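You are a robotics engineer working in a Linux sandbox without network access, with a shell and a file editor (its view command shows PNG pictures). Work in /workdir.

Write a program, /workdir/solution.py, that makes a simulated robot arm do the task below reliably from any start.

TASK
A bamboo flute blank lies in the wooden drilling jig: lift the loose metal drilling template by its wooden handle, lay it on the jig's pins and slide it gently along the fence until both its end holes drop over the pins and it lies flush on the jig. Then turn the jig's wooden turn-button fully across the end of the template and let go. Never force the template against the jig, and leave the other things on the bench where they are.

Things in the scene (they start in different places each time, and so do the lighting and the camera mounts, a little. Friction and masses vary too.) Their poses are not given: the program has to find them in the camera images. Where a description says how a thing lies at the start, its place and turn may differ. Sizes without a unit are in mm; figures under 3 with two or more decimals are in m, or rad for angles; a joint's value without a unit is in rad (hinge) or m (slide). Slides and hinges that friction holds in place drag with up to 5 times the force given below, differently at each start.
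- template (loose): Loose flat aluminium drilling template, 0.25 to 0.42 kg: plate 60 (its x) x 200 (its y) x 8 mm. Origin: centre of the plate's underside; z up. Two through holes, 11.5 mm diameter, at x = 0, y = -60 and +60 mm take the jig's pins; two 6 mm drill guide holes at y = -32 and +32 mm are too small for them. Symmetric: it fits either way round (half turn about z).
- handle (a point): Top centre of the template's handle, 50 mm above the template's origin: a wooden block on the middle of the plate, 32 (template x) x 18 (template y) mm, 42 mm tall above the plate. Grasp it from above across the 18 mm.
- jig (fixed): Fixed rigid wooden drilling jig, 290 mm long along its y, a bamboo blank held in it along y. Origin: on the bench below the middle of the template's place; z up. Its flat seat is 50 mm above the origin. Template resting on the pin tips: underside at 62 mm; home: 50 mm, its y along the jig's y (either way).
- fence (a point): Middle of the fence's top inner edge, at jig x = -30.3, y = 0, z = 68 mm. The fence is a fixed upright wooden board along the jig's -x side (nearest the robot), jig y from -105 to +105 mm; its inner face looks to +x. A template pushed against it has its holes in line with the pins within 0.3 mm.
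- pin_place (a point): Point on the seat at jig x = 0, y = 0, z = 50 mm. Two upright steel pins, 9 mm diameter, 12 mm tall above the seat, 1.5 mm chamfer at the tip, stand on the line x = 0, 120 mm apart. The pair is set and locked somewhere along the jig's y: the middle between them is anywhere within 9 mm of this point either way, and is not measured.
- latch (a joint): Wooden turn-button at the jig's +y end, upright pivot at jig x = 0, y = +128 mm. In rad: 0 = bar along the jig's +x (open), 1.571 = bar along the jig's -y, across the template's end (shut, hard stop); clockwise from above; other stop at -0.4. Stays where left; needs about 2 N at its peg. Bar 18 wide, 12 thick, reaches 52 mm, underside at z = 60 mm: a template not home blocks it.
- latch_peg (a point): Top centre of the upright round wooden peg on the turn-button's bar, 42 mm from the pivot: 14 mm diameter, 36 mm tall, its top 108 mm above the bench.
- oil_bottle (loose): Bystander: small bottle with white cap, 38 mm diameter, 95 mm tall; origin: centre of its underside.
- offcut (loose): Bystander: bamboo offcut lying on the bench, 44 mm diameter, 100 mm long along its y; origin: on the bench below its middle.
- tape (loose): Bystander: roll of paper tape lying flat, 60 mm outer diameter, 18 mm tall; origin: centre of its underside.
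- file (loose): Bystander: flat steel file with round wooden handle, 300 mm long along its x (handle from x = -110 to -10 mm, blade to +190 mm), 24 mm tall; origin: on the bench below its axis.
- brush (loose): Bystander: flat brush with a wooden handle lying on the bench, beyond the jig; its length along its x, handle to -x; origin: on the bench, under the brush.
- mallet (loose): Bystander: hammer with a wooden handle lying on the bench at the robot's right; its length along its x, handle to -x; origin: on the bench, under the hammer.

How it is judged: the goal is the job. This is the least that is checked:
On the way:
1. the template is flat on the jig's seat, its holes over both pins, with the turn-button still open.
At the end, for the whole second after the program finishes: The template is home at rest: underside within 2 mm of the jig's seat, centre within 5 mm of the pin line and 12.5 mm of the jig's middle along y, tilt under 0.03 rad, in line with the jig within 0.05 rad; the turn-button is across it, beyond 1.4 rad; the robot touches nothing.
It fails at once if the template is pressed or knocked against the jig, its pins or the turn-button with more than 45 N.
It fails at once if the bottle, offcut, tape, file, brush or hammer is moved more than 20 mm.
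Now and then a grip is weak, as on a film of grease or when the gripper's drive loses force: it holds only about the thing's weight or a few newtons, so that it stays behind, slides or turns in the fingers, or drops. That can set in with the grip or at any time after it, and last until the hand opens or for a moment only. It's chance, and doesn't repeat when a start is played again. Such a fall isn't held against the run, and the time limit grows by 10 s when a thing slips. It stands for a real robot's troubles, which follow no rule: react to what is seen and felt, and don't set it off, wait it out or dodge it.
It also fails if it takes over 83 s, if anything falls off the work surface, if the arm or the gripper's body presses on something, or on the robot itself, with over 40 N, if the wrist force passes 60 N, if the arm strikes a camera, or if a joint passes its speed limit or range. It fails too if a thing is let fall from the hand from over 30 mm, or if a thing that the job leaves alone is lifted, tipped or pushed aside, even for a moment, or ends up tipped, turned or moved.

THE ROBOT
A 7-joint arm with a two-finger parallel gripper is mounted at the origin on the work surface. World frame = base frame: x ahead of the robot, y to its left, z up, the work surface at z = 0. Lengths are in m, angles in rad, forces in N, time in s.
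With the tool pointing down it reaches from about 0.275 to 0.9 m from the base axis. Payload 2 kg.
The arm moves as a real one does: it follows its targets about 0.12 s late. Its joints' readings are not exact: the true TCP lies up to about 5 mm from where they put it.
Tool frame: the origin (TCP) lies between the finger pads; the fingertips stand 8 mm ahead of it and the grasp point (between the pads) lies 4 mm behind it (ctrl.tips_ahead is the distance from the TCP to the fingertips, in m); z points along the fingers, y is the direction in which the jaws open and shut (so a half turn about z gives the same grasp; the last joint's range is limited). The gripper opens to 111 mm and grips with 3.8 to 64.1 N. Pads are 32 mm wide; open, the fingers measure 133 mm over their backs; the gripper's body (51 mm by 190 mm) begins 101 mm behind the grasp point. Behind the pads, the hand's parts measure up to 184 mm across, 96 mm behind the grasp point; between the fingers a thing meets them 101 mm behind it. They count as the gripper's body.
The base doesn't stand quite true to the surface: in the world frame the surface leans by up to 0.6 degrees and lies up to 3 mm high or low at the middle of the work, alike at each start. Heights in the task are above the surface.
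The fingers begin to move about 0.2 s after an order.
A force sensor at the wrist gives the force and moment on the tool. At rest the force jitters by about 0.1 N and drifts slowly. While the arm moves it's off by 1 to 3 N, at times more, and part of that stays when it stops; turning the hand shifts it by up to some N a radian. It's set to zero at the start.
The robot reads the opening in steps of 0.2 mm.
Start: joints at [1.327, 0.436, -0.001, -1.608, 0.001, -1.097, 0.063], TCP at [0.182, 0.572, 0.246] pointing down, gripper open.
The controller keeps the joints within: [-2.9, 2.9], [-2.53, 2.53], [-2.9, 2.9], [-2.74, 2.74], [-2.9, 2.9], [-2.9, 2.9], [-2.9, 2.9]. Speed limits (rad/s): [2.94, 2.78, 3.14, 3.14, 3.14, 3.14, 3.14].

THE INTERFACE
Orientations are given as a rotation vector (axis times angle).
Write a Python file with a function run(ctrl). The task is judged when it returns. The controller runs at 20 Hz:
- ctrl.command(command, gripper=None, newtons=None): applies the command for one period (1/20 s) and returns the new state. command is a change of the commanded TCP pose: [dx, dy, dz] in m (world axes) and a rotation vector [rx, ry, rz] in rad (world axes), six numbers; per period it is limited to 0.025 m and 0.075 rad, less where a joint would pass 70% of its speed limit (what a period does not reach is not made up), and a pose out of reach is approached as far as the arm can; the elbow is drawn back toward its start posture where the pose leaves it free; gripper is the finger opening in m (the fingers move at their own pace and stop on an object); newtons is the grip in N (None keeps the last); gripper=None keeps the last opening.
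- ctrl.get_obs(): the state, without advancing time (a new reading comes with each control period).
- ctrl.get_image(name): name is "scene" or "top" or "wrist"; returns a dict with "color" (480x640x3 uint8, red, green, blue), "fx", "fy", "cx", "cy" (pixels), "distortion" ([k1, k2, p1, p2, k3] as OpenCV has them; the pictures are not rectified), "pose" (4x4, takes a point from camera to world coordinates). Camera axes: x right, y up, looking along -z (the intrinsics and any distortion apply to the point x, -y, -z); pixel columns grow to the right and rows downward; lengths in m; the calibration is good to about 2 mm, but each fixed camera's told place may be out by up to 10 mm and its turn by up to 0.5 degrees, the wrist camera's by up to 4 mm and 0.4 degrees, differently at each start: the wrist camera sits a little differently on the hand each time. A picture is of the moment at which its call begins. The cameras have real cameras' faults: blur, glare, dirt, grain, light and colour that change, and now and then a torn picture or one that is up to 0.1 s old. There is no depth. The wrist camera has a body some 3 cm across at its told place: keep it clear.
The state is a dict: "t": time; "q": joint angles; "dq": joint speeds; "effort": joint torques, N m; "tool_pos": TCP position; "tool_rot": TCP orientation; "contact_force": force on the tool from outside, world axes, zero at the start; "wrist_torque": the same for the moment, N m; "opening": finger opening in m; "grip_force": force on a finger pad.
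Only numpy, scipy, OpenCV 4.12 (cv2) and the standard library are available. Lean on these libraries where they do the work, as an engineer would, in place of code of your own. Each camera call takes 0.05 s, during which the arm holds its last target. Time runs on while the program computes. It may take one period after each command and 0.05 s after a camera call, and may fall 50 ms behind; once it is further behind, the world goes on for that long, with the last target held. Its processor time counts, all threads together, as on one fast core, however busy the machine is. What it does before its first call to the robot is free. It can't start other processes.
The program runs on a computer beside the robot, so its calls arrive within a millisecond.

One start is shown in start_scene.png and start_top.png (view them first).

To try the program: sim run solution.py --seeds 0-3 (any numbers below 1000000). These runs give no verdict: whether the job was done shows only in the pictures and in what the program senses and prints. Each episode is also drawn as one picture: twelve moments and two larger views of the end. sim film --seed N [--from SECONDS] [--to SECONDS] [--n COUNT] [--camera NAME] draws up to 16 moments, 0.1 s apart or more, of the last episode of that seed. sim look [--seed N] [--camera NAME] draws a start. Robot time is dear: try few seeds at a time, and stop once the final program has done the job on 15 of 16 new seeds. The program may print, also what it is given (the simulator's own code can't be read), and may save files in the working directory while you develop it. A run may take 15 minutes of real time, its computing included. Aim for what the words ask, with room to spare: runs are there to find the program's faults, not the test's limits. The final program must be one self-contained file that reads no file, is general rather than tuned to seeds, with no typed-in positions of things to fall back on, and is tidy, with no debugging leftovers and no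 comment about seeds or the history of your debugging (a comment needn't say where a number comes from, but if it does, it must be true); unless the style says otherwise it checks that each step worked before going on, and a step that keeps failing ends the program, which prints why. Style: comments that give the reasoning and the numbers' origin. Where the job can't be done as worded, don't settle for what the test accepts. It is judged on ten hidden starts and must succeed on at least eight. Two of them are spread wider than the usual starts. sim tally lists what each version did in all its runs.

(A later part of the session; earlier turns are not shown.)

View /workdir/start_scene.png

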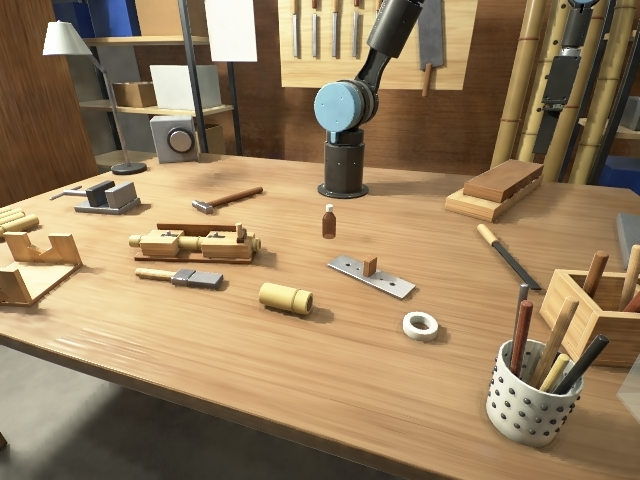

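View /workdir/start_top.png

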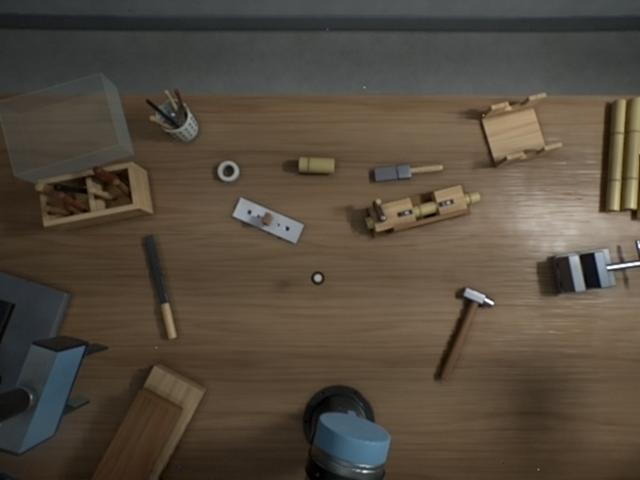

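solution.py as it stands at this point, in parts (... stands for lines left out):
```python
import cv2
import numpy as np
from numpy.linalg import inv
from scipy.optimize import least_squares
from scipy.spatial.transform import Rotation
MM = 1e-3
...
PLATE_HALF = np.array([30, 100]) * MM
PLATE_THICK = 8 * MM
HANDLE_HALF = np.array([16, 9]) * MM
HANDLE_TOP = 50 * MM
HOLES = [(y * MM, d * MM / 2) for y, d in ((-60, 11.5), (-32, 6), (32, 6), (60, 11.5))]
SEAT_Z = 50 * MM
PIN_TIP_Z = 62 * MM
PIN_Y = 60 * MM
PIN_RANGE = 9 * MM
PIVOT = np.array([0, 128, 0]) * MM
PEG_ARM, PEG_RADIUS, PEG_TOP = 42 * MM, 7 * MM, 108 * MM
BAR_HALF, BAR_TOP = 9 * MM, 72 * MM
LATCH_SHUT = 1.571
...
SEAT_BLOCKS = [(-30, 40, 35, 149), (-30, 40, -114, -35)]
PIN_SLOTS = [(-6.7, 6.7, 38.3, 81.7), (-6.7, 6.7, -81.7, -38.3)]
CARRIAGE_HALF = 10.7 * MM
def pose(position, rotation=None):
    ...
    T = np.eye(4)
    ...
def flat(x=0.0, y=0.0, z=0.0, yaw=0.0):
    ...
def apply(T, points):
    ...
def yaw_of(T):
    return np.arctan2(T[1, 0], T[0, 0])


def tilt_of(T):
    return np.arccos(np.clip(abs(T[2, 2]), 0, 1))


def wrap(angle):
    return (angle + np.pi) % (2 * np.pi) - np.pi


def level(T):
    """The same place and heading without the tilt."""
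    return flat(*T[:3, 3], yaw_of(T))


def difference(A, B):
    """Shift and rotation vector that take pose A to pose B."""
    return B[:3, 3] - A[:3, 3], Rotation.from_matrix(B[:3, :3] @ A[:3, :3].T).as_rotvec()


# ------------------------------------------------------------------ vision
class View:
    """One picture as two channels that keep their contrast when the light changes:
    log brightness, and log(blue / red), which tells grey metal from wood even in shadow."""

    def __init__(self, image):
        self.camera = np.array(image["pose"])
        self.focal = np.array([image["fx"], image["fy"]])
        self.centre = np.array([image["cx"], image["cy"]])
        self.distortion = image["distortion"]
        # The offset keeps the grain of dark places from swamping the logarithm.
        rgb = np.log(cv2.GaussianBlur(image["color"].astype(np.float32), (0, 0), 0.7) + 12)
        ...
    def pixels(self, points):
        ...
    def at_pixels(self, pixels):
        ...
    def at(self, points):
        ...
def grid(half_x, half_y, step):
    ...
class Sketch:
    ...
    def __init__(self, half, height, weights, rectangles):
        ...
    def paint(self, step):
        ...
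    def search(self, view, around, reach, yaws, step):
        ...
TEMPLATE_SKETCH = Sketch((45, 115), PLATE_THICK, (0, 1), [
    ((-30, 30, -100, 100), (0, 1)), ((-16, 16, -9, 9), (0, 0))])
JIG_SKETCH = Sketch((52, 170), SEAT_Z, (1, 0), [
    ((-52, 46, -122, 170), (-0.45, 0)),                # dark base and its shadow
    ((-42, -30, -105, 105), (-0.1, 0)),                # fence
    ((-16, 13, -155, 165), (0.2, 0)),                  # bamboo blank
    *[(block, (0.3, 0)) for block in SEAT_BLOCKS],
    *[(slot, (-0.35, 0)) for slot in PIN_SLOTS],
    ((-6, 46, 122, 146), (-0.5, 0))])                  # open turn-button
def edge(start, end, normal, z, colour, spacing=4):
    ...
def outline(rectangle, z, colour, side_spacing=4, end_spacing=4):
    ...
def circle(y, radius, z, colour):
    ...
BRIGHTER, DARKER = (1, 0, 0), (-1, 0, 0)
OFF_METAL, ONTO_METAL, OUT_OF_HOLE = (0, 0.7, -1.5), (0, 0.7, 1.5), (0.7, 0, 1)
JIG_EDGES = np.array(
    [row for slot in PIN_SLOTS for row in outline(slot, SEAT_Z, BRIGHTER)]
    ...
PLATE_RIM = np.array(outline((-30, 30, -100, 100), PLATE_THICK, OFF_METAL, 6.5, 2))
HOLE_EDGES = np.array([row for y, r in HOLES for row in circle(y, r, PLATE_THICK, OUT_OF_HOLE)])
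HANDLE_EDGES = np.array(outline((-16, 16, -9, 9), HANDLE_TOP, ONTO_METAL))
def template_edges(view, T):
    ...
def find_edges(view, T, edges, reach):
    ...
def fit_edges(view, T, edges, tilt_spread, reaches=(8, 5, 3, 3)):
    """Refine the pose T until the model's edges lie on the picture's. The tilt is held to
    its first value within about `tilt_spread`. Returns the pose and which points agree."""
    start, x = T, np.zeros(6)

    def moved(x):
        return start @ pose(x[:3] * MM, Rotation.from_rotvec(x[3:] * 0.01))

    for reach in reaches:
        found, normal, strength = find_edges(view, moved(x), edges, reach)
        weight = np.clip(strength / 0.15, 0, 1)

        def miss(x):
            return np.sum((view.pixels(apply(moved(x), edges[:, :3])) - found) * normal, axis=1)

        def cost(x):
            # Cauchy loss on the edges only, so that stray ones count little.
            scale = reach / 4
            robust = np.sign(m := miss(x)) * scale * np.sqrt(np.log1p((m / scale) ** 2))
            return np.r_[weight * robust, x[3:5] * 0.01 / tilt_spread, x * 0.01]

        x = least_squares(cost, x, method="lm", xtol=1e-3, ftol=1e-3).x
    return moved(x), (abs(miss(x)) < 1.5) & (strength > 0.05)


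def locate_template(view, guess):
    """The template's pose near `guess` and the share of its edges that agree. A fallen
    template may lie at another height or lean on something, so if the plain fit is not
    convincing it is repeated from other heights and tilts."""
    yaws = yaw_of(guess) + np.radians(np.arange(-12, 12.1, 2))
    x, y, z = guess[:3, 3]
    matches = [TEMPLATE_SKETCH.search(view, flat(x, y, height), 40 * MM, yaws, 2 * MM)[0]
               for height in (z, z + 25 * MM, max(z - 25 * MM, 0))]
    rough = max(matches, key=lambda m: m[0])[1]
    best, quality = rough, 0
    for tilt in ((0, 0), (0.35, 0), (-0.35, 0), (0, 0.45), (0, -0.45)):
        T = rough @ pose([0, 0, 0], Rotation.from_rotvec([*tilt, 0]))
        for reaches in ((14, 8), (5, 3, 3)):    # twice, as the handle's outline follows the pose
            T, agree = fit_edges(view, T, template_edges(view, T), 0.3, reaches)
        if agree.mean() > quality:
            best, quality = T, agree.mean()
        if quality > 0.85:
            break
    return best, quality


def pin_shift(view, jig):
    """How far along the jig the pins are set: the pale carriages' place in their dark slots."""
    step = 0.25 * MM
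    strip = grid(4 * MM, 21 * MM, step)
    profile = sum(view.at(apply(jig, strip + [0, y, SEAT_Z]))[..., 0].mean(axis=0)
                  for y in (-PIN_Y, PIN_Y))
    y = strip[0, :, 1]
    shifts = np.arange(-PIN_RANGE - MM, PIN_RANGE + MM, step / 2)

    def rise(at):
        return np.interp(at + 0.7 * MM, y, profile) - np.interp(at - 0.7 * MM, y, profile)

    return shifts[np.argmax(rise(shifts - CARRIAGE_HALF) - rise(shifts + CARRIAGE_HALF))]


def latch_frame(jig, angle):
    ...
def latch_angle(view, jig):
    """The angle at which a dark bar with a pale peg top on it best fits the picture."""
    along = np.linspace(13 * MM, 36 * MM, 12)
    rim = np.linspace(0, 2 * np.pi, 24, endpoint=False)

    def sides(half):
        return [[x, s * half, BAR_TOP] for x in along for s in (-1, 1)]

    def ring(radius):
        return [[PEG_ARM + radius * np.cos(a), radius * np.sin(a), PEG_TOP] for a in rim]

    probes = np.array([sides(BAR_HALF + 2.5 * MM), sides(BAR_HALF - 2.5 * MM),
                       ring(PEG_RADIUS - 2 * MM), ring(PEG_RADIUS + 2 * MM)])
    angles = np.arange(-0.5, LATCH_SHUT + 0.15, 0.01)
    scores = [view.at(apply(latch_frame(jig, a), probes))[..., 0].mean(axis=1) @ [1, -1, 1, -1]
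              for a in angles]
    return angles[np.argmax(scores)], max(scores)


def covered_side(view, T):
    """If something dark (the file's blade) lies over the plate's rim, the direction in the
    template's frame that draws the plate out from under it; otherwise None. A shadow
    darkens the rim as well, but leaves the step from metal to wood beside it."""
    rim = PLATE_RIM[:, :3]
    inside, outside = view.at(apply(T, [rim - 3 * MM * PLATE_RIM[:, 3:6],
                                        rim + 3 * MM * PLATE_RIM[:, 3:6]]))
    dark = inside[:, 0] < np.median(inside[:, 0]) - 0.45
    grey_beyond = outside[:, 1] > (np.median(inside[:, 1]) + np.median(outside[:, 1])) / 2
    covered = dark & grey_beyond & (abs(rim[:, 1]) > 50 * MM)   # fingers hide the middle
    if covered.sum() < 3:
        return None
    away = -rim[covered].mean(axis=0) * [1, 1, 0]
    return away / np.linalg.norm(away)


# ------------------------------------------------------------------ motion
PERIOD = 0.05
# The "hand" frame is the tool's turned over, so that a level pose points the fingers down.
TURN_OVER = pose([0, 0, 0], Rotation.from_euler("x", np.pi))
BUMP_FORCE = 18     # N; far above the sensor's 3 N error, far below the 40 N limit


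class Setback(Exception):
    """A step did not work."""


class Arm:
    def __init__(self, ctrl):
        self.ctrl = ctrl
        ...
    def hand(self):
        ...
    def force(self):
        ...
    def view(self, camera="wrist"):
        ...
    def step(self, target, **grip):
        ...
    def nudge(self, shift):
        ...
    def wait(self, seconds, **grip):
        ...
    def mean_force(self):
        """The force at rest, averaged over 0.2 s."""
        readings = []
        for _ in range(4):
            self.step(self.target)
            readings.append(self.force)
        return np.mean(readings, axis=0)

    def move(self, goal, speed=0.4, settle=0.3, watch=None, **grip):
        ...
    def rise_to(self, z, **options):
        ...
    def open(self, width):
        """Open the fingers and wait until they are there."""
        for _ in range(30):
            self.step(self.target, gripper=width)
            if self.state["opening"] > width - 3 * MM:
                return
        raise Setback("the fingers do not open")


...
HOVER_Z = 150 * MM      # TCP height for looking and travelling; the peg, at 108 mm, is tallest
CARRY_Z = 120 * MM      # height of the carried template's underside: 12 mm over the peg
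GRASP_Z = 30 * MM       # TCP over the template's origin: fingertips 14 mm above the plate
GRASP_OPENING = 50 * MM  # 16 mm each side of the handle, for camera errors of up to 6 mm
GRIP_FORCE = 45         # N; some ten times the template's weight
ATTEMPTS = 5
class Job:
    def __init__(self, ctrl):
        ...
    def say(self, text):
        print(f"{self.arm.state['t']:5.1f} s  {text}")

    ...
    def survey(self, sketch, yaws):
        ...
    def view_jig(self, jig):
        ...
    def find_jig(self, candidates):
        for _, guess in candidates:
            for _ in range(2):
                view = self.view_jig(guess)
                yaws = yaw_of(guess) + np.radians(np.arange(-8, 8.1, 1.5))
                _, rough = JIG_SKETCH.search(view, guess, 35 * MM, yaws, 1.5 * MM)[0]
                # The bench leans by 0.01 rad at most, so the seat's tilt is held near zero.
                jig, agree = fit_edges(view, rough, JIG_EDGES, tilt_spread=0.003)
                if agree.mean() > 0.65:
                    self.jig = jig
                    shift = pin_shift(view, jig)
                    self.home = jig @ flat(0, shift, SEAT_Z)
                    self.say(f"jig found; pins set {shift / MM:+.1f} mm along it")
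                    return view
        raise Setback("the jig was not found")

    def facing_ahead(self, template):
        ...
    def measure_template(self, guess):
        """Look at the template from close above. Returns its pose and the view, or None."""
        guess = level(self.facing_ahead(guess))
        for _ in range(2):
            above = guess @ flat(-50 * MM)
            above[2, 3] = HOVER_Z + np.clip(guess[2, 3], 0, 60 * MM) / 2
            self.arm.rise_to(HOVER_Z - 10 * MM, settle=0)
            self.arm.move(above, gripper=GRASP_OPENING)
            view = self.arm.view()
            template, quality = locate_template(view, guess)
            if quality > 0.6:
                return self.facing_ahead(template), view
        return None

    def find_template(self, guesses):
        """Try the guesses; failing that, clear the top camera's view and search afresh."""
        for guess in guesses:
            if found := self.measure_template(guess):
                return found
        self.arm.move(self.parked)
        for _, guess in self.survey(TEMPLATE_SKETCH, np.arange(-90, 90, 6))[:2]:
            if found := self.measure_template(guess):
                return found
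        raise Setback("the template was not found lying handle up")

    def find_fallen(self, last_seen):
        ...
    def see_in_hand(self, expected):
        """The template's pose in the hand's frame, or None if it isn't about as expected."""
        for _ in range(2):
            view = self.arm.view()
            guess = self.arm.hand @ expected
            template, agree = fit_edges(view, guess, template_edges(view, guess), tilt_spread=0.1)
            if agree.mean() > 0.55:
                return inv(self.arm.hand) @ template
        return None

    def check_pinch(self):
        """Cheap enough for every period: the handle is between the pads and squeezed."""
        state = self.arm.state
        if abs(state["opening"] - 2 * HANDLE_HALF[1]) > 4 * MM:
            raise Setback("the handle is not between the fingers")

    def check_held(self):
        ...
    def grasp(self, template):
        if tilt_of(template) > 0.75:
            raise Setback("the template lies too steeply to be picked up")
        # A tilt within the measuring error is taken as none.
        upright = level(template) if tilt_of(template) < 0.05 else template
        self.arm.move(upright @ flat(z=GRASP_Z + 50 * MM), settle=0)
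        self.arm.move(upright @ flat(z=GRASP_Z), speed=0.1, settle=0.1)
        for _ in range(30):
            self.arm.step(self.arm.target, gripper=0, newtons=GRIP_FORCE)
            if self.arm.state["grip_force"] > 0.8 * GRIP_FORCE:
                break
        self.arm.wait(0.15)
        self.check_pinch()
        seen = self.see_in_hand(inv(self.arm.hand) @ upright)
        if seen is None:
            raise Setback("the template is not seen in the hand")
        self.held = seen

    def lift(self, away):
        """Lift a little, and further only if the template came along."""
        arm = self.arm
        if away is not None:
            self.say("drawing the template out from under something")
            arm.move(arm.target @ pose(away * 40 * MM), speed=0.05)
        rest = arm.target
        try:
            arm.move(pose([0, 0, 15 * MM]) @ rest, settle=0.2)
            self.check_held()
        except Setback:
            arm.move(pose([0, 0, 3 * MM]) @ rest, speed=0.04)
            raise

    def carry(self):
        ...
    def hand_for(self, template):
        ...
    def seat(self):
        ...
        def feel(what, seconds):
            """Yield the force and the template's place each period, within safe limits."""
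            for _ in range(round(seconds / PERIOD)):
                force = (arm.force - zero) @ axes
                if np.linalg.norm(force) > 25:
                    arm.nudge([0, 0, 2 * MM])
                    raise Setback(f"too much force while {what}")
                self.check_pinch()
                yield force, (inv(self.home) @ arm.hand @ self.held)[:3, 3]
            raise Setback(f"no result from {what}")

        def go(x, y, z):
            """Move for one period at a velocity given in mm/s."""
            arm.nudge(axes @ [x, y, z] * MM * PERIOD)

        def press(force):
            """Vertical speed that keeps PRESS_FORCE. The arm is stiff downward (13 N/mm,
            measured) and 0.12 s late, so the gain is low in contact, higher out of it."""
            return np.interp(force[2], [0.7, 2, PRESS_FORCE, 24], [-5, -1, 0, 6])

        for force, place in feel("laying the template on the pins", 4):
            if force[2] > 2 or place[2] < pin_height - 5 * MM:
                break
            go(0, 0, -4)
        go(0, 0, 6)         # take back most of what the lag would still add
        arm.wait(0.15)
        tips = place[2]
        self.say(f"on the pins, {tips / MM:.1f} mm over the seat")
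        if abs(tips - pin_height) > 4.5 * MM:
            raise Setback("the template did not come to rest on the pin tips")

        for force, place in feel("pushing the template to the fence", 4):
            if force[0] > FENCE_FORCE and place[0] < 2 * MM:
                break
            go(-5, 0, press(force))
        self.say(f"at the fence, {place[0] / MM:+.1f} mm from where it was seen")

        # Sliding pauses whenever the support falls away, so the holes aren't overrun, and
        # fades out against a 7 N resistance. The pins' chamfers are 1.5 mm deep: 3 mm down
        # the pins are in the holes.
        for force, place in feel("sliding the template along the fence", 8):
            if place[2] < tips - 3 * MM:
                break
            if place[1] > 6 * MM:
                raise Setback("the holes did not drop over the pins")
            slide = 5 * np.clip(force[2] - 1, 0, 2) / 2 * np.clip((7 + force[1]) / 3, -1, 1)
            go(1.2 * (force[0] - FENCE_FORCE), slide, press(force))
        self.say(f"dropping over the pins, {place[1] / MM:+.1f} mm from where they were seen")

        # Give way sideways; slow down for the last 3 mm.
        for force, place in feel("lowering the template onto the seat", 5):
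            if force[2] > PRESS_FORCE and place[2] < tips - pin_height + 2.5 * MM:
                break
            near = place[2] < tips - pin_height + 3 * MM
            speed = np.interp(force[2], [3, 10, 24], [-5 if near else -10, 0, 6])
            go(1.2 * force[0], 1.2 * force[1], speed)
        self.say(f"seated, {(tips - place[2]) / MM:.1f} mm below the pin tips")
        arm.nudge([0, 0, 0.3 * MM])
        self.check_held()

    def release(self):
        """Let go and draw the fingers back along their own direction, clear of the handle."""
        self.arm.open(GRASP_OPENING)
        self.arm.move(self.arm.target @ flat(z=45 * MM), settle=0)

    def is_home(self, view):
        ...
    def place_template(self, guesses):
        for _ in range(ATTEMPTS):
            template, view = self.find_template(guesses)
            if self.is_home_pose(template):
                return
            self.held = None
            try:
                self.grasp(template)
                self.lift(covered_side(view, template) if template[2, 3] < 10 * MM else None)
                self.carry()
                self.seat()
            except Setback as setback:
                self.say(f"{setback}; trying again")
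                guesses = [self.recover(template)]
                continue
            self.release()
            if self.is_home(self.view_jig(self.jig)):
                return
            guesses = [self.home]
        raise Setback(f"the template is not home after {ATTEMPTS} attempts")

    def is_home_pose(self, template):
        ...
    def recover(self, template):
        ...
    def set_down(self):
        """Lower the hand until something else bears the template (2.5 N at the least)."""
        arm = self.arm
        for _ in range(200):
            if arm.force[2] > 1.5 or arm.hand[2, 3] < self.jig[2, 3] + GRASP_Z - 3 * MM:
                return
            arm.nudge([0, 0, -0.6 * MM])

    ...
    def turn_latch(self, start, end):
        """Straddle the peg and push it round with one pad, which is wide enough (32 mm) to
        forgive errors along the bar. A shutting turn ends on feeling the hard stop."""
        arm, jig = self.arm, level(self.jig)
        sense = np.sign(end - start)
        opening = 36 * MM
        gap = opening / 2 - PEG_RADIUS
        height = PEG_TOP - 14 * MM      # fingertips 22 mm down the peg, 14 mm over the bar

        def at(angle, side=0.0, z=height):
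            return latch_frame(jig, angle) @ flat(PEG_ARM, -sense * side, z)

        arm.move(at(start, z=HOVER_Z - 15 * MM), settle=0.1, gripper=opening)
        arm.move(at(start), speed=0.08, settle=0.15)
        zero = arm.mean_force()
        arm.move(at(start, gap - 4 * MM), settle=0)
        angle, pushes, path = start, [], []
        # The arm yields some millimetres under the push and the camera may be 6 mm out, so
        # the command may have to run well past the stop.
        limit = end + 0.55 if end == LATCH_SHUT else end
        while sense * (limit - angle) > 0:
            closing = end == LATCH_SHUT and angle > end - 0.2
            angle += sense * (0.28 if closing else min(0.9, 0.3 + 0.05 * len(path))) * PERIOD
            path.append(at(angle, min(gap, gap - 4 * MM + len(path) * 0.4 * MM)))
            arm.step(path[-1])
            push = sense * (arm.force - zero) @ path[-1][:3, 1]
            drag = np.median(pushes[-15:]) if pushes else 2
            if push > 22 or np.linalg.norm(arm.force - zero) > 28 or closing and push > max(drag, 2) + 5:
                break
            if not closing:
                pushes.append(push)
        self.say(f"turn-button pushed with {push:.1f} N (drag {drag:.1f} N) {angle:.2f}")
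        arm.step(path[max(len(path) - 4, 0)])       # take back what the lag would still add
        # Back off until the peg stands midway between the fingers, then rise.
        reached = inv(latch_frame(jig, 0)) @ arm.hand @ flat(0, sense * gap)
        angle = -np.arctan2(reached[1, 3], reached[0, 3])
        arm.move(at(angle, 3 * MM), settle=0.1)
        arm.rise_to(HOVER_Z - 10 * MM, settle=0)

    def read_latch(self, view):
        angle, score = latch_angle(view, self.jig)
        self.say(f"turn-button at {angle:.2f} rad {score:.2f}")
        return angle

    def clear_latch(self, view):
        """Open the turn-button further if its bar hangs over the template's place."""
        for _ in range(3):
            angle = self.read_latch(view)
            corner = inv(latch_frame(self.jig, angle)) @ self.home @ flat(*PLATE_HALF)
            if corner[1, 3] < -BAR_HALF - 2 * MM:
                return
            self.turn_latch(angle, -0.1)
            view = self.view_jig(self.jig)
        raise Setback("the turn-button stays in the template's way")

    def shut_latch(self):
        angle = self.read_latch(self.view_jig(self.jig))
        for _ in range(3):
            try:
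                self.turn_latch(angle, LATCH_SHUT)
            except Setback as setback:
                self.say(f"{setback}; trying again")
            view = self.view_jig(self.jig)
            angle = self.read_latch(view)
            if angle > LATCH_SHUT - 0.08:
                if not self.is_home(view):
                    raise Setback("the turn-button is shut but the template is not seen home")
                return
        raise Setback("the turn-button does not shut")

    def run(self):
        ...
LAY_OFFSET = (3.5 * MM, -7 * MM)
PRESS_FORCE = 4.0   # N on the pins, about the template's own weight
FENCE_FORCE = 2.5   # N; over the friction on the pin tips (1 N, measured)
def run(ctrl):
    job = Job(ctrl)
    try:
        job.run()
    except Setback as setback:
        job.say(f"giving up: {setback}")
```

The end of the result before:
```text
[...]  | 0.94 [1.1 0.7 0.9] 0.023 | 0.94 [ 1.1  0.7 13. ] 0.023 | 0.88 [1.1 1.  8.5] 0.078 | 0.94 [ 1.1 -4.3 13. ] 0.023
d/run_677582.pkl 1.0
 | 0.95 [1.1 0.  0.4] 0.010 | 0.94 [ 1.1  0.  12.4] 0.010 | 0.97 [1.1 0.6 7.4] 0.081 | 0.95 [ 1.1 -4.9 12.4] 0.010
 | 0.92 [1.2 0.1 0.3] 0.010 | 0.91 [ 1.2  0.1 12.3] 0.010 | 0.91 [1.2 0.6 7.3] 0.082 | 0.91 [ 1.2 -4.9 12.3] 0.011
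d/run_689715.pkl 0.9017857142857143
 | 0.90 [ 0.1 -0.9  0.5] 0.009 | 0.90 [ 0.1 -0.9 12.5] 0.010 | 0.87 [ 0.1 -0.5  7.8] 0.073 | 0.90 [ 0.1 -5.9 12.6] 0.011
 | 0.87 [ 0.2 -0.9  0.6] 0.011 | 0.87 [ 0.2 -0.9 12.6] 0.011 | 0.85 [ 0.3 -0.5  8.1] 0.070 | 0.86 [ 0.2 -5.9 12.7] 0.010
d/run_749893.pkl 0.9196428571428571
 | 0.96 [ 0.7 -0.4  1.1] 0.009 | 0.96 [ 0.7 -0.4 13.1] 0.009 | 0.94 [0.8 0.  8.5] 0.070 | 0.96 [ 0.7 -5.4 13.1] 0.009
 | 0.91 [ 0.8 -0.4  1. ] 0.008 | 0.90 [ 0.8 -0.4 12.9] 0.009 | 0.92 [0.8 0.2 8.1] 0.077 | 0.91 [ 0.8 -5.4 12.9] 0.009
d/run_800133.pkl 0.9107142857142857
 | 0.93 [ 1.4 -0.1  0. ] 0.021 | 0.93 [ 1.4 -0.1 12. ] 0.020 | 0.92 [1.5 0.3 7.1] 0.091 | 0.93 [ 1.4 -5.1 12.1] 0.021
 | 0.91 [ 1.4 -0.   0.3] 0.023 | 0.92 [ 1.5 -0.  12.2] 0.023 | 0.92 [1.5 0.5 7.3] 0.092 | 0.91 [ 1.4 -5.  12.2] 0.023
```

```bash
cd /workdir; cat > ctl.py <<'E'


def way_out(view, T):
    """If something dark (the file's blade) overhangs the plate's rim, the shortest shift in
    the template's frame that draws the plate out from under it; otherwise None. A shadow
    darkens the rim too, but leaves the change from metal to wood across it."""
    rim, inset = PLATE_RIM[:, :3], 3 * MM * PLATE_RIM[:, 3:6]
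    inside, outside = view.at(apply(T, [rim - inset, rim + inset]))
    contrast = np.median(inside[:, 1] - outside[:, 1])
    covered = ((inside[:, 0] < np.median(inside[:, 0]) - 0.45)
               & (inside[:, 1] - outside[:, 1] < 0.3 * contrast)
               & (outside[:, 1] > np.median(outside[:, 1]) + 0.5 * contrast))
    if covered.sum() < 4:
        return None
    shifts = [way * ((rim[covered] @ way).max() - (rim @ way).min() + 12 * MM)
              for way in np.array([[1, 0, 0], [-1, 0, 0], [0, 1, 0], [0, -1, 0]])]
    shortest = min(shifts, key=np.linalg.norm)
    # Anything wider than the blade can reach over one end is a misreading.
    return shortest if np.linalg.norm(shortest) < 65 * MM else None


# ------------------------------------------------------------------ motion
PERIOD = 0.05
# The "hand" frame is the tool's turned over, so that a level pose points the fingers down.
TURN_OVER = pose([0, 0, 0], Rotation.from_euler("x", np.pi))
BUMP_FORCE = 15     # N; well above weight (4 N) plus sensor error (3 N), well below 40 N


class Setback(Exception):
    """A step did not work."""


class Arm:
    def __init__(self, ctrl):
        self.ctrl = ctrl
        self.state = ctrl.get_obs()
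        self.target = self.hand

    @property
    def hand(self):
        tool = pose(self.state["tool_pos"], Rotation.from_rotvec(self.state["tool_rot"]))
        return tool @ TURN_OVER

    @property
    def force(self):
        return np.array(self.state["contact_force"])

    def view(self, camera="wrist"):
        image = self.ctrl.get_image(camera)
        self.state = self.ctrl.get_obs()
        return View(image)

    def step(self, target, **grip):
        self.state = self.ctrl.command(np.concatenate(difference(self.target, target)), **grip)
        self.target = target

    def nudge(self, shift):
        self.step(pose(shift) @ self.target)

    def wait(self, seconds):
        for _ in range(round(seconds / PERIOD)):
            self.step(self.target)

    def mean_force(self):
        """The force at rest, averaged over 0.2 s."""
        readings = []
        for _ in range(4):
            self.step(self.target)
            readings.append(self.force)
        return np.mean(readings, axis=0)

    def move(self, goal, speed=0.4, settle=0.3, watch=None, **grip):
        """Move straight to `goal`, starting and stopping smoothly (1 m/s^2, 4 rad/s^2). The
        peak rates (`speed`, 1.1 rad/s) are inside the controller's limits, so no command is
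        clipped and `target` stays true. `watch` runs each period and may raise a Setback."""
        start = self.target
        limit = max(BUMP_FORCE, np.linalg.norm(self.force) + 8)
        shift, turn = difference(start, goal)
        distance, angle = np.linalg.norm(shift), np.linalg.norm(turn)
        # The curve 3u^2 - 2u^3 has a peak slope of 1.5 and a peak curvature of 6.
        seconds = max(1.5 * distance / speed, 1.5 * angle / 1.1,
                      np.sqrt(6 * distance / 1.0), np.sqrt(6 * angle / 4.0), PERIOD)
        count = int(np.ceil(seconds / PERIOD))
        path = [start]
        for i in range(1, count + round(settle / PERIOD) + 1):
            u = min(i / count, 1)
            u = u * u * (3 - 2 * u)
            path.append(pose(start[:3, 3] + u * shift,
                             Rotation.from_rotvec(u * turn) * Rotation.from_matrix(start[:3, :3])))
            self.step(path[-1], **grip)
            if np.linalg.norm(self.force) > limit:
                for earlier in path[-2:-8:-1]:      # retrace the 0.12 s of lag and some more
                    self.step(earlier)
                self.wait(0.2)
                raise Setback("the hand bumped into something")
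            if watch:
                watch()

    def rise_to(self, z, **options):
        if z > self.target[2, 3]:
            self.move(flat(z=z - self.target[2, 3]) @ self.target, **options)

    def open(self, width):
        """Open the fingers and wait until they are there."""
        for _ in range(30):
            self.step(self.target, gripper=width)
            if self.state["opening"] > width - 3 * MM:
                return
        raise Setback("the fingers do not open")


# --------------------------------------------------------------------- job
HOVER_Z = 150 * MM      # TCP height for looking; the peg, at 108 mm, is the tallest thing near
TRAVEL_Z = 140 * MM     # least TCP height for moving about with an empty hand
CARRY_Z = 130 * MM      # the carried template's underside: clears the peg after a 20 mm slip
GRASP_Z = 30 * MM       # TCP over the template's origin: fingertips 14 mm above the plate
OPENING = 50 * MM       # 16 mm each side of the handle; the camera may be 6 mm out
GRIP_FORCE = 45         # N; over ten times the template's weight
PRESS_FORCE = 4.0       # N on the pins, about the template's own weight
FENCE_FORCE = 2.5       # N; more than the friction on the pin tips (about 1 N, measured)
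PIN_HEIGHT = PIN_TIP_Z - SEAT_Z
# The template is laid down clear of the fence, and short of the pins on the side away from
# the turn-button. A hole catches its pin within 2.75 mm (1.25 mm play, 1.5 mm chamfer).
OFF_FENCE = 3.5 * MM
SLIDE_SEEN = np.array([-7, 5]) * MM                             # about the pins as seen
SLIDE_ALL = np.array([-PIN_RANGE - 4 * MM, PIN_RANGE + 2 * MM])  # about the jig's middle
ATTEMPTS = 4            # about as many as the time limit has room for


class Job:
    def __init__(self, ctrl):
        self.arm = Arm(ctrl)
        self.parked = self.arm.target   # the start pose hides nothing from the top camera
        self.jig = None                 # the jig's pose
        self.home = None                # the template's pose when it is on the pins
        self.held = None                # the template's pose in the hand's frame

    def say(self, text):
        print(f"{self.arm.state['t']:5.1f} s  {text}")

    def run(self):
        jigs = self.survey(JIG_SKETCH, np.radians(np.arange(-72, 73, 4)))
        templates = self.survey(TEMPLATE_SKETCH, ANY_YAW)
        self.clear_latch(self.find_jig(jigs))
        self.place_template(templates[0])
        self.shut_latch()
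        self.say("done")

    # -- finding things
    def survey(self, sketch, yaws):
        """Likely poses of a thing from the top camera, over the arm's reach ahead of it."""
        matches = sketch.search(self.arm.view("top"), flat(0.55, 0), 0.45, yaws, 4 * MM)
        return [T for _, T in matches]

    def view_jig(self, jig):
        """The camera sits 82 mm ahead of the TCP: from here it sees the seat and the
        turn-button nearly from above and clear of the fingers."""
        self.arm.rise_to(TRAVEL_Z, settle=0)
        self.arm.move(level(jig) @ flat(-60 * MM, 35 * MM, HOVER_Z), gripper=OPENING)
        return self.arm.view()

    def find_jig(self, guesses):
        for guess in guesses:
            for _ in range(2):
                view = self.view_jig(guess)
                yaws = yaw_of(guess) + np.radians(np.arange(-9, 9.1, 1.5))
                _, rough = JIG_SKETCH.search(view, guess, 35 * MM, yaws, 1.5 * MM)[0]
                # The bench leans by 0.01 rad at most, so the seat's tilt is held near zero.
                jig, quality = fit_edges(view, rough, JIG_EDGES, tilt_spread=0.003)
                if quality > GOOD_FIT:
                    shift = pin_shift(view, jig)
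                    self.jig, self.home = jig, jig @ flat(0, shift, SEAT_Z)
                    self.say(f"jig found (fit {quality:.2f}), pins set at {shift / MM:+.1f} mm")
                    return view
        raise Setback("the jig was not found")

    def facing_ahead(self, template):
        """Of the template's two equal poses, the one that needs less turning to go home."""
        if template[:3, 0] @ self.jig[:3, 0] < 0:
            return template @ flat(yaw=np.pi)
        return template

    def measure_template(self, guess):
        """Look at the template from close above. Returns its pose and the view, or None."""
        guess = level(self.facing_ahead(guess))
        for back in (50 * MM, 70 * MM):     # a second place escapes glare or dirt
            above = guess @ flat(-back)
            above[2, 3] = HOVER_Z + np.clip(guess[2, 3], 0, PIN_TIP_Z) / 2
            self.arm.rise_to(TRAVEL_Z, settle=0)
            self.arm.move(above, gripper=OPENING)
            view = self.arm.view()
            template, quality = locate_template(view, guess)
            if quality > GOOD_FIT:
                self.say(f"template found (fit {quality:.2f}), {template[2, 3] / MM:.0f} mm up, "
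                         f"tilted {tilt_of(template):.2f} rad")
                return self.facing_ahead(template), view
        return None

    def find_template(self, guess):
        """Try the guess; failing that, clear the top camera's view and search afresh."""
        if found := self.measure_template(guess):
            return found
        self.arm.move(self.parked)
        for guess in self.survey(TEMPLATE_SKETCH, ANY_YAW)[:2]:
            if found := self.measure_template(guess):
                return found
        raise Setback("the template was not found lying handle up")

    def find_fallen(self, last_seen):
        """Where the template has ended up, from a wide view over where it was lost."""
        above = level(last_seen) @ flat(-30 * MM)
        above[2, 3] = 250 * MM
        self.arm.rise_to(TRAVEL_Z, settle=0)
        self.arm.move(above, gripper=0.11)
        view = self.arm.view()
        x, y = last_seen[:2, 3]
        matches = [TEMPLATE_SKETCH.search(view, flat(x, y, z), 0.13, ANY_YAW, 3 * MM)[0]
                   for z in (0, PIN_TIP_Z / 2, PIN_TIP_Z)]
        return max(matches, key=lambda match: match[0])[1]

    # -- holding the template
    def see_in_hand(self, expected):
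        """The template's pose in the hand's frame. Between flat pads it can only slide
        down, or swing about the line through them; those poses are tried if need be."""
        swings = [pose([0, 0, 0], Rotation.from_euler("y", a)) for a in (0, -0.3, 0.3)]
        for _ in range(2):
            view, hand = self.arm.view(), self.arm.hand
            starts = [hand @ swing @ flat(z=-drop * MM) @ expected
                      for swing in swings for drop in (0, 10, 20)]
            # The fingers hide about a tenth of the edges.
            template, quality = fit_template(view, starts, 0.1, enough=0.72)
            if quality > 0.9 * GOOD_FIT:
                return inv(hand) @ template
        raise Setback("the template is not seen in the hand")

    def has_slipped(self):
        """Measure the template in the hand anew, and tell whether it has moved by more
        than the measuring error."""
        self.check_pinch()
        before, self.held = self.held, self.see_in_hand(self.held)
        shift, turn = difference(before, self.held)
        return np.linalg.norm(shift) > 2.5 * MM or np.linalg.norm(turn) > 0.06

    def pinching(self):
        return abs(self.arm.state["opening"] - 2 * HANDLE_HALF[1]) < 4 * MM

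    def check_pinch(self):
        if not self.pinching():
            raise Setback("the handle is not between the fingers")

    def hand_for(self, template):
        """The hand's pose that puts the held template level at `template`."""
        return level(template) @ inv(level_if_nearly(self.held))

    def grasp(self, template):
        arm = self.arm
        if tilt_of(template) > 0.75:
            raise Setback("the template lies too steeply to be picked up")
        template = level_if_nearly(template)
        arm.move(template @ flat(z=GRASP_Z + 55 * MM), settle=0)
        arm.move(template @ flat(z=GRASP_Z), speed=0.08, settle=0.1)
        for _ in range(30):
            arm.step(arm.target, gripper=0, newtons=GRIP_FORCE)
            if arm.state["grip_force"] > 0.8 * GRIP_FORCE:
                break
        else:
            raise Setback("the grip does not build up")
        arm.wait(0.15)
        self.check_pinch()
        self.held = self.see_in_hand(inv(arm.hand) @ template)

    def lift(self, draw_out):
        """Lift in two stages. If the template slips on the way, it goes back where it lay."""
        arm = self.arm
        if draw_out is not None:
            self.say("drawing the template out from under something")
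            arm.move(arm.target @ pose(draw_out), speed=0.04)
        rest = arm.target
        grasped = self.held
        height = self.jig[2, 3] + CARRY_Z - self.held[2, 3]
        for z, speed in ((rest[2, 3] + 15 * MM, 0.04), (height, 0.3)):
            arm.rise_to(z, speed=speed, settle=0.15, watch=self.check_pinch)
            if self.has_slipped() or arm.state["grip_force"] < GRIP_FORCE / 2:
                # Stop short by the slip, and by what a swing may have lowered the plate.
                shift, turn = difference(grasped, self.held)
                short = np.linalg.norm(shift) + PLATE_HALF[0] * np.linalg.norm(turn) + 4 * MM
                arm.move(flat(z=min(short, z - rest[2, 3])) @ rest, speed=0.15, settle=0.1)
                raise Setback("the grip is weak")

    def bring_over(self, place):
        """Bring the template to 4 mm over the pin tips at `place`. The arm is too stiff to
        stop safely at speed, so it comes down in stages and each time the template's seat
        in the fingers is looked at and allowed for."""
        arm = self.arm
        for height, speed in ((CARRY_Z - PIN_TIP_Z, 0.3), (32 * MM, 0.15), (13 * MM, 0.08)):
            goal = place @ flat(z=PIN_HEIGHT + height)
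            arm.move(self.hand_for(goal), speed, settle=0.15, watch=self.check_pinch)
            if self.has_slipped():
                self.say("the template has slipped in the fingers; allowing for it")
        arm.move(self.hand_for(place @ flat(z=PIN_HEIGHT + 4 * MM)), speed=0.03, settle=0.25)

    def set_down(self):
        """Lower the hand until something else bears the template (2.5 N at the least)."""
        arm = self.arm
        borne = min(arm.mean_force()[2] + 2, 1)
        while (self.pinching() and arm.force[2] < borne
               and arm.target[2, 3] > self.jig[2, 3] + GRASP_Z - 5 * MM):
            arm.nudge([0, 0, -0.45 * MM])
        arm.nudge([0, 0, 0.9 * MM])     # take back what the lag would still add

    def release(self):
        """Let go and draw the fingers back along their own direction, clear of the handle."""
        self.arm.open(OPENING)
        self.arm.move(self.arm.target @ flat(z=45 * MM), settle=0)
        self.held = None

    # -- seating the template
    def seat(self, stretch):
        """Lay the template on the pin tips, push it to the fence, slide it along the fence
        until it drops, and follow it down. Returns False if it has slid the whole `stretch`
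        of y without dropping. Forces and places are in the frame of `home`."""
        arm, axes = self.arm, level(self.home)[:3, :3]
        zero = arm.mean_force()

        def feel(doing, seconds):
            """Yield the force and the template's place each period, within safe limits."""
            for _ in range(round(seconds / PERIOD)):
                force = (arm.force - zero) @ axes
                if np.linalg.norm(force) > 25:
                    arm.nudge([0, 0, 2 * MM])
                    raise Setback(f"too much force while {doing}")
                self.check_pinch()
                yield force, (inv(self.home) @ arm.hand @ self.held)[:3, 3]
            raise Setback(f"nothing came of {doing}")

        def go(x, y, z):
            """Move for one period at a velocity given in mm/s."""
            arm.nudge(axes @ [x, y, z] * MM * PERIOD)

        def press(force):
            """Vertical speed that keeps PRESS_FORCE. The arm is stiff downward (13 N/mm,
            measured) and 0.12 s late, so the gain is low in contact and higher out of it."""
            return np.interp(force[2], [0.7, 2, PRESS_FORCE, 24], [-5, -1, 0, 6])

        # Sideways the arm is soft (1 to 4 N/mm, measured) and bears more: 1.2 mm/s per N.
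        give = 1.2

        for force, place in feel("laying the template on the pins", 3):
            if force[2] > 2:
                break
            go(0, 0, -4)
        go(0, 0, 6)         # take back most of what the lag would still add
        arm.wait(0.15)
        if self.has_slipped():
            place = (inv(self.home) @ arm.hand @ self.held)[:3, 3]
        tips = place[2]
        self.say(f"on the pins, {tips / MM:.1f} mm over the seat")
        if abs(tips - PIN_HEIGHT) > 4.5 * MM:       # the fence's top is 6 mm higher
            raise Setback("the template did not come to rest on the pin tips")

        for force, place in feel("pushing the template to the fence", 3.5):
            if force[0] > FENCE_FORCE and place[0] < 2 * MM:
                break
            go(-5, 0, press(force))
        self.say(f"at the fence, {place[0] / MM:+.1f} mm from where it was seen")

        # Sliding pauses whenever the support falls away, so the holes aren't overrun, and
        # stops against 7 N. The chamfers are 1.5 mm deep: 3 mm down, the pins are in.
        for force, place in feel("sliding the template along the fence", 3 + np.ptp(stretch) / (4 * MM)):
            if place[2] < tips - 3 * MM:
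                break
            if place[1] > stretch[1]:
                return False
            slide = 5 * np.clip((force[2] - 1) / 2, 0, 1) * np.clip((7 + force[1]) / 3, -1, 1)
            go(give * (force[0] - FENCE_FORCE), slide, press(force))
        self.say(f"dropping over the pins, {place[1] / MM:+.1f} mm from where they were seen")

        # Give way to the pins sideways, and slow down for the last 3 mm.
        for force, place in feel("lowering the template onto the seat", 4):
            left = place[2] - (tips - PIN_HEIGHT)
            if force[2] > PRESS_FORCE and left < 2 * MM:
                break
            sink = np.interp(force[2], [3, 10, 24], [-4 if left < 3 * MM else -10, 0, 6])
            go(give * force[0], give * force[1], sink)
        go(0, 0, 6)
        if self.has_slipped():
            raise Setback("the fingers slid on the handle")
        self.say(f"seated, {(tips - place[2]) / MM:.1f} mm below the pin tips")
        self.home = self.home @ flat(0, place[1])
        return True

    def put_on_pins(self):
        """Search first where the pins were seen, then wherever they can be set."""
        arm = self.arm
        # A template picked up aslant is levelled before it travels.
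        arm.move(self.hand_for(arm.target @ self.held), settle=0, watch=self.check_pinch)
        self.bring_over(self.home @ flat(OFF_FENCE, SLIDE_SEEN[0]))
        if self.seat(SLIDE_SEEN):
            return
        self.say("the holes did not drop; trying the pins' whole range")
        stretch = SLIDE_ALL - (inv(self.jig) @ self.home)[1, 3]
        arm.move(flat(z=4 * MM) @ arm.target, settle=0.1)
        self.has_slipped()
        arm.move(self.hand_for(self.home @ flat(OFF_FENCE, stretch[0], PIN_HEIGHT + 4 * MM)), 0.04)
        if not self.seat(stretch):
            raise Setback("the holes do not drop over the pins")

    def at_home(self, template):
        """With an end still on a pin the template is 7 mm high and tilted by 0.07 rad. The
        bounds lie between that and the measuring error (1.5 mm, 0.03 rad)."""
        offset = inv(self.home) @ template
        return np.all(abs(offset[:3, 3]) < np.array([3.5, 3.5, 4.5]) * MM) and tilt_of(offset) < 0.055

    def seen_home(self, view):
        template, quality = fit_template(view, [self.home], 0.02)
        offset = (inv(self.home) @ template)[:3, 3]
        self.say(f"template seen {np.round(offset / MM, 1)} mm from home (fit {quality:.2f})")
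        return quality > 0.9 * GOOD_FIT and self.at_home(template)

    def place_template(self, guess):
        """Get the template home and let go of it. After a setback the hand is opened, which
        also renews a weak grip, and all begins again from wherever the template now lies."""
        for _ in range(ATTEMPTS):
            template, view = self.find_template(guess)
            if self.at_home(template):
                return
            on_bench = template[2, 3] < self.jig[2, 3] + 8 * MM
            if on_bench and not self.latch_is_clear:
                self.clear_latch(self.view_jig(self.jig))
                template, view = self.find_template(template)
            try:
                self.grasp(template)
                self.lift(way_out(view, template) if on_bench else None)
                self.put_on_pins()
            except Setback as setback:
                self.say(f"{setback}; letting go and looking again")
                guess = self.recover(template)
                continue
            self.release()
            if self.seen_home(self.view_jig(self.jig)):
                return
            guess = self.home
        raise Setback(f"the template is not home after {ATTEMPTS} attempts")

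    def recover(self, picked_from):
        """Free the hand without letting anything fall. Returns where to look next."""
        if self.held is None:
            self.release()
            return picked_from
        self.set_down()
        dropped = not self.pinching()
        last_seen = self.arm.hand @ self.held
        self.release()
        if np.linalg.norm((last_seen - latch_frame(self.jig, 0))[:2, 3]) < 0.16:
            self.latch_is_clear = False     # within reach of the plate: it may have been turned
        return self.find_fallen(last_seen) if dropped else last_seen

    # -- the turn-button
    def read_latch(self, view):
        angle = latch_angle(view, self.jig)
        self.say(f"turn-button at {angle:.2f} rad")
        return angle

    def turn_latch(self, start, end):
        """Straddle the peg and push it round with one pad, which is wide enough (32 mm) to
        forgive errors along the bar. No grip is needed, so none can slip."""
        arm, jig = self.arm, level(self.jig)
        sense, shutting = np.sign(end - start), end == LATCH_SHUT
        opening = 36 * MM
        gap = opening / 2 - PEG_RADIUS

        def at(angle, lead=0.0, z=PEG_TOP - 14 * MM):
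            """Fingertips 22 mm down the peg and 14 mm over the bar, `lead` ahead of the peg."""
            return latch_frame(jig, angle) @ flat(PEG_ARM, -sense * lead, z)

        arm.rise_to(TRAVEL_Z, settle=0)
        arm.move(at(start, z=TRAVEL_Z), settle=0.1, gripper=opening)
        arm.move(at(start), speed=0.08, settle=0.15)
        zero = arm.mean_force()
        lead = gap - 6 * MM     # short of the peg by the camera's error; the rest comes slowly
        arm.move(at(start, lead), settle=0)

        # Shutting ends when the push rises 5 N over the friction met on the way: the hard
        # stop. The arm yields under the push and the camera may be 6 mm out, so the command
        # may have to run up to 0.55 rad (23 mm at the peg) past the stop.
        limit = end + 0.55 if shutting else end
        angle, rate, drags, path = start, 0.2, [2.0], [arm.target]
        while sense * (limit - angle) > 0:
            near_stop = shutting and angle > end - 0.2
            rate = 0.28 if near_stop else min(rate + 0.05, 0.9)
            angle += sense * rate * PERIOD
            lead = min(lead + 0.4 * MM, gap)
            path.append(at(angle, lead))
            arm.step(path[-1])
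            force = arm.force - zero
            push = sense * force @ path[-1][:3, 1]
            drag = max(np.median(drags[-15:]), 2)
            # Friction takes 10 N at most; twice that means something is in the way.
            if push > 20 or np.linalg.norm(force) > 28 or (near_stop and push > drag + 5):
                break
            if not near_stop:
                drags.append(push)
        self.say(f"turn-button pushed round, last with {push:.1f} N (friction {drag:.1f} N)")
        arm.step(path[max(len(path) - 4, 0)])       # take back what the lag would still add

        # Back off until neither finger touches the peg, then rise.
        peg = inv(latch_frame(jig, 0)) @ arm.hand @ flat(0, sense * gap)
        arm.move(at(-np.arctan2(peg[1, 3], peg[0, 3]), 3 * MM), settle=0.1)
        arm.rise_to(TRAVEL_Z, settle=0)

    def clear_latch(self, view):
        """Open the turn-button further if its bar hangs over the template's place."""
        for _ in range(3):
            angle = self.read_latch(view)
            corner = inv(latch_frame(self.jig, angle)) @ self.home @ flat(*PLATE_HALF)
            self.latch_is_clear = corner[1, 3] < -BAR_HALF - 2 * MM
            if self.latch_is_clear:
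                return
            self.turn_latch(angle, -0.15)
            view = self.view_jig(self.jig)
        raise Setback("the turn-button stays in the template's way")

    def shut_latch(self):
        angle = self.read_latch(self.view_jig(self.jig))
        for _ in range(3):
            try:
                self.turn_latch(min(angle, LATCH_SHUT - 0.1), LATCH_SHUT)
            except Setback as setback:
                self.say(str(setback))
            view = self.view_jig(self.jig)
            angle = self.read_latch(view)
            if angle > LATCH_SHUT - 0.07:       # the reading is good to about 0.03 rad
                if not self.seen_home(view):
                    raise Setback("the turn-button is shut but the template is not seen home")
                return
        raise Setback("the turn-button does not shut")


def run(ctrl):
    job = Job(ctrl)
    try:
        job.run()
    except Setback as setback:
        job.say(f"giving up: {setback}")
E
python3 - <<'E'
s=open('ctl.py').read()
s=s.replace('''in the hand's frame

    def say''','''in the hand's frame
        self.latch_is_clear = False     # the turn-button is known to be out of the way

    def say''')
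open('ctl.py','w').write(s)
s=open('vis.py').read()
a=s.index('def locate_template');b=s.index('def pin_shift')
s=s[:a]+'''def fit_template(view, starts, tilt_spread, enough=0.85):
    """The best edge fit of the template from several first poses, tried in turn until one
    has `enough` of its edges agreeing."""
    fits = []
    for T in starts:
        for reaches in ((10, 6), (4, 3, 3)):    # twice, as the handle's outline follows the pose
            T, quality = fit_edges(view, T, template_edges(view, T), tilt_spread, reaches)
        fits.append((T, quality))
        if quality > enough:
            break
    return max(fits, key=lambda fit: fit[1])


def locate_template(view, guess):
    """The template's pose near `guess`, and the fit's quality. A fallen template may lie at
    another height or lean on something, so other heights and tilts are tried too."""
    yaws = yaw_of(guess) + np.radians(np.arange(-12, 12.1, 2))
    x, y, z = guess[:3, 3]
    matches = [TEMPLATE_SKETCH.search(view, flat(x, y, height), 40 * MM, yaws, 2 * MM)[0]
               for height in (z, z + 25 * MM, max(z - 25 * MM, 0))]
    rough = max(matches, key=lambda match: match[0])[1]
    tilts = [(0, 0), (0.25, 0), (-0.25, 0), (0, 0.4), (0, -0.4), (0.5, 0), (-0.5, 0)]
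    return fit_template(view, [rough @ pose([0, 0, 0], Rotation.from_rotvec([*tilt, 0]))
                               for tilt in tilts], 0.3)


'''+s[b:]
s=s.replace("return moved(x), (abs(miss(x)) < 1.5) & (strength > 0.05)","return moved(x), np.mean((abs(miss(x)) < 1.5) & (strength > 0.05))")
s=s.replace("Returns the pose and which points agree.","Returns the pose and the fit's quality:\n    the share of edge points with a distinct edge within 1.5 pixels.")
s=s.replace("return angles[np.argmax(scores)], max(scores)","return angles[np.argmax(scores)]")
s=s.replace('''def difference(''','''def level_if_nearly(T):
    """A tilt within the camera's measuring error (about 0.03 rad) is taken as none."""
    return level(T) if tilt_of(T) < 0.05 else T


def difference(''')
s=s.replace('''def wrap(angle):
    return (angle + np.pi) % (2 * np.pi) - np.pi


''','')
s=s.replace('''# ------------------------------------------------------------------ vision
''','''# ------------------------------------------------------------------ vision
ANY_YAW = np.radians(np.arange(-90, 90, 6))     # the template repeats after half a turn
GOOD_FIT = 0.62     # least share of a model's edge points that must be found in a picture


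''')
open('vis.py','w').write(s)
E
cat vis.py ctl.py > solution.py
cat > inj.py <<'E'

ST=dict(on=False,done=False,n=0,p0=None)
def HOOK(r,k):
    o=r.c.get_obs();k=dict(k)
    if ST['done']: return k
    if ST['p0'] is None and o['grip_force']>30: ST['p0']=o['tool_pos'].copy();ST['t0']=o['t']
    if ST['p0'] is None: return k
    if not ST['on'] and TRIG(o,o['t']-ST['t0'],np.linalg.norm((o['tool_pos']-ST['p0'])[:2])):
        ST['on']=True;print('INJECT',o['t'],o['tool_pos'])
    if ST['on']:
        if (k.get('gripper') or 0)>.03: ST['done']=True;return k
        ST['n']+=1
        if ST['n']>DUR: ST['done']=True;return dict(gripper=0,newtons=45)
        return FAULT
    return k
E
cat > mk.sh <<'E'
#!/bin/bash
# name trig dur fault
{ cat solution.py harness.py inj.py; echo "TRIG=lambda o,t,d: $2"; echo "DUR=$3"; echo "FAULT=$4"; } > inj_$1.py
E
chmod +x mk.sh; ./mk.sh a "d>.10" 3 "dict(gripper=.021)"; ./mk.sh b "t>.1" 999 "dict(gripper=.0195)"; sim run inj_a.py --seeds 3-4; sim run inj_b.py --seeds 5
```

```text
seed 3: ran (45.75 s, 0.45 s of it while the program computed)
  peaks (forces smoothed over 0.04 s; joint_speed as a share of its limit): {'wrist_N': 10.56, 'joint_speed': 0.47}
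  printed:
      3.8 s  jig found (fit 0.95), pins set at -7.8 mm
      3.8 s  turn-button at -0.18 rad
      6.0 s  template found (fit 0.96), 1 mm up, tilted 0.02 rad
    INJECT 11.3 [0.60586738 0.00681726 0.16154791]
     11.8 s  the handle is not between the fingers; letting go and looking again
     15.4 s  template found (fit 0.94), 7 mm up, tilted 0.20 rad
     16.9 s  turn-button at -0.16 rad
     18.3 s  template found (fit 0.96), 7 mm up, tilted 0.20 rad
     28.2 s  on the pins, 12.1 mm over the seat
     29.1 s  at the fence, +0.7 mm from where it was seen
     31.2 s  dropping over the pins, -0.5 mm from where they were seen
     32.7 s  seated, 12.1 mm below the pin tips
     35.0 s  template seen [-0.  -0.1  0.8] mm from home (fit 0.98)
     35.4 s  turn-button at -0.17 rad
     40.9 s  turn-button pushed round, last with 7.5 N (friction 2.5 N)
     44.4 s  turn-button at 1.55 rad
     44.4 s  template seen [0.3 0.  0.6] mm from home (fit 0.88)
     44.4 s  done
    log 788979
seed 4: ran (47.74 s, 0.34 s of it while the program computed)
  peaks (forces smoothed over 0.04 s; joint_speed as a share of its limit): {'wrist_N': 18.43, 'joint_speed': 0.33}
  printed:
      3.3 s  jig found (fit 0.94), pins set at +1.8 mm
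      3.3 s  turn-button at -0.20 rad
      5.5 s  template found (fit 0.94), -4 mm up, tilted 0.03 rad
    INJECT 10.775 [0.53472406 0.02759727 0.15994532]
     11.2 s  the handle is not between the fingers; letting go and looking again
     14.5 s  template found (fit 0.93), 66 mm up, tilted 0.09 rad
     23.8 s  on the pins, 11.4 mm over the seat
     26.9 s  at the fence, -11.0 mm from where it was seen
     29.0 s  dropping over the pins, -0.4 mm from where they were seen
     33.0 s  nothing came of lowering the template onto the seat; letting go and looking again
     35.4 s  template found (fit 0.98), 47 mm up, tilted 0.00 rad
     36.4 s  turn-button at -0.21 rad
     42.5 s  turn-button pushed round, last with 14.7 N (friction 8.8 N)
     46.4 s  turn-button at 1.55 rad
     46.4 s  template seen [0.7 0.5 0.2] mm from home (fit 0.94)
     46.4 s  done
    log 776792
seed 3 drawn, picture: /workdir/pics/film_13_3.png
seed 4 drawn, picture: /workdir/pics/film_13_4.png
2 run
seed 5: ran (42.62 s, 0.37 s of it while the program computed)
  peaks (forces smoothed over 0.04 s; joint_speed as a share of its limit): {'wrist_N': 12.8, 'joint_speed': 0.33}
  printed:
      3.6 s  jig found (fit 0.95), pins set at -7.8 mm
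      3.6 s  turn-button at -0.19 rad
      5.3 s  template found (fit 0.95), -3 mm up, tilted 0.02 rad
    INJECT 7.8833 [0.42467729 0.14141969 0.0276872 ]
      8.8 s  the grip is weak; letting go and looking again
     13.9 s  template found (fit 0.95), -3 mm up, tilted 0.03 rad
     24.1 s  on the pins, 12.3 mm over the seat
     25.0 s  at the fence, +0.7 mm from where it was seen
     26.9 s  dropping over the pins, -0.4 mm from where they were seen
     28.4 s  seated, 12.1 mm below the pin tips
     30.7 s  template seen [ 0.9 -0.5  0.5] mm from home (fit 0.87)
     31.1 s  turn-button at -0.19 rad
     37.4 s  turn-button pushed round, last with 10.3 N (friction 4.1 N)
     41.2 s  turn-button at 1.54 rad
     41.2 s  template seen [ 0.9 -0.3  0.5] mm from home (fit 0.86)
     41.2 s  done
    log 834267
seed 5 drawn, picture: /workdir/pics/film_14_5.png
1 run
```

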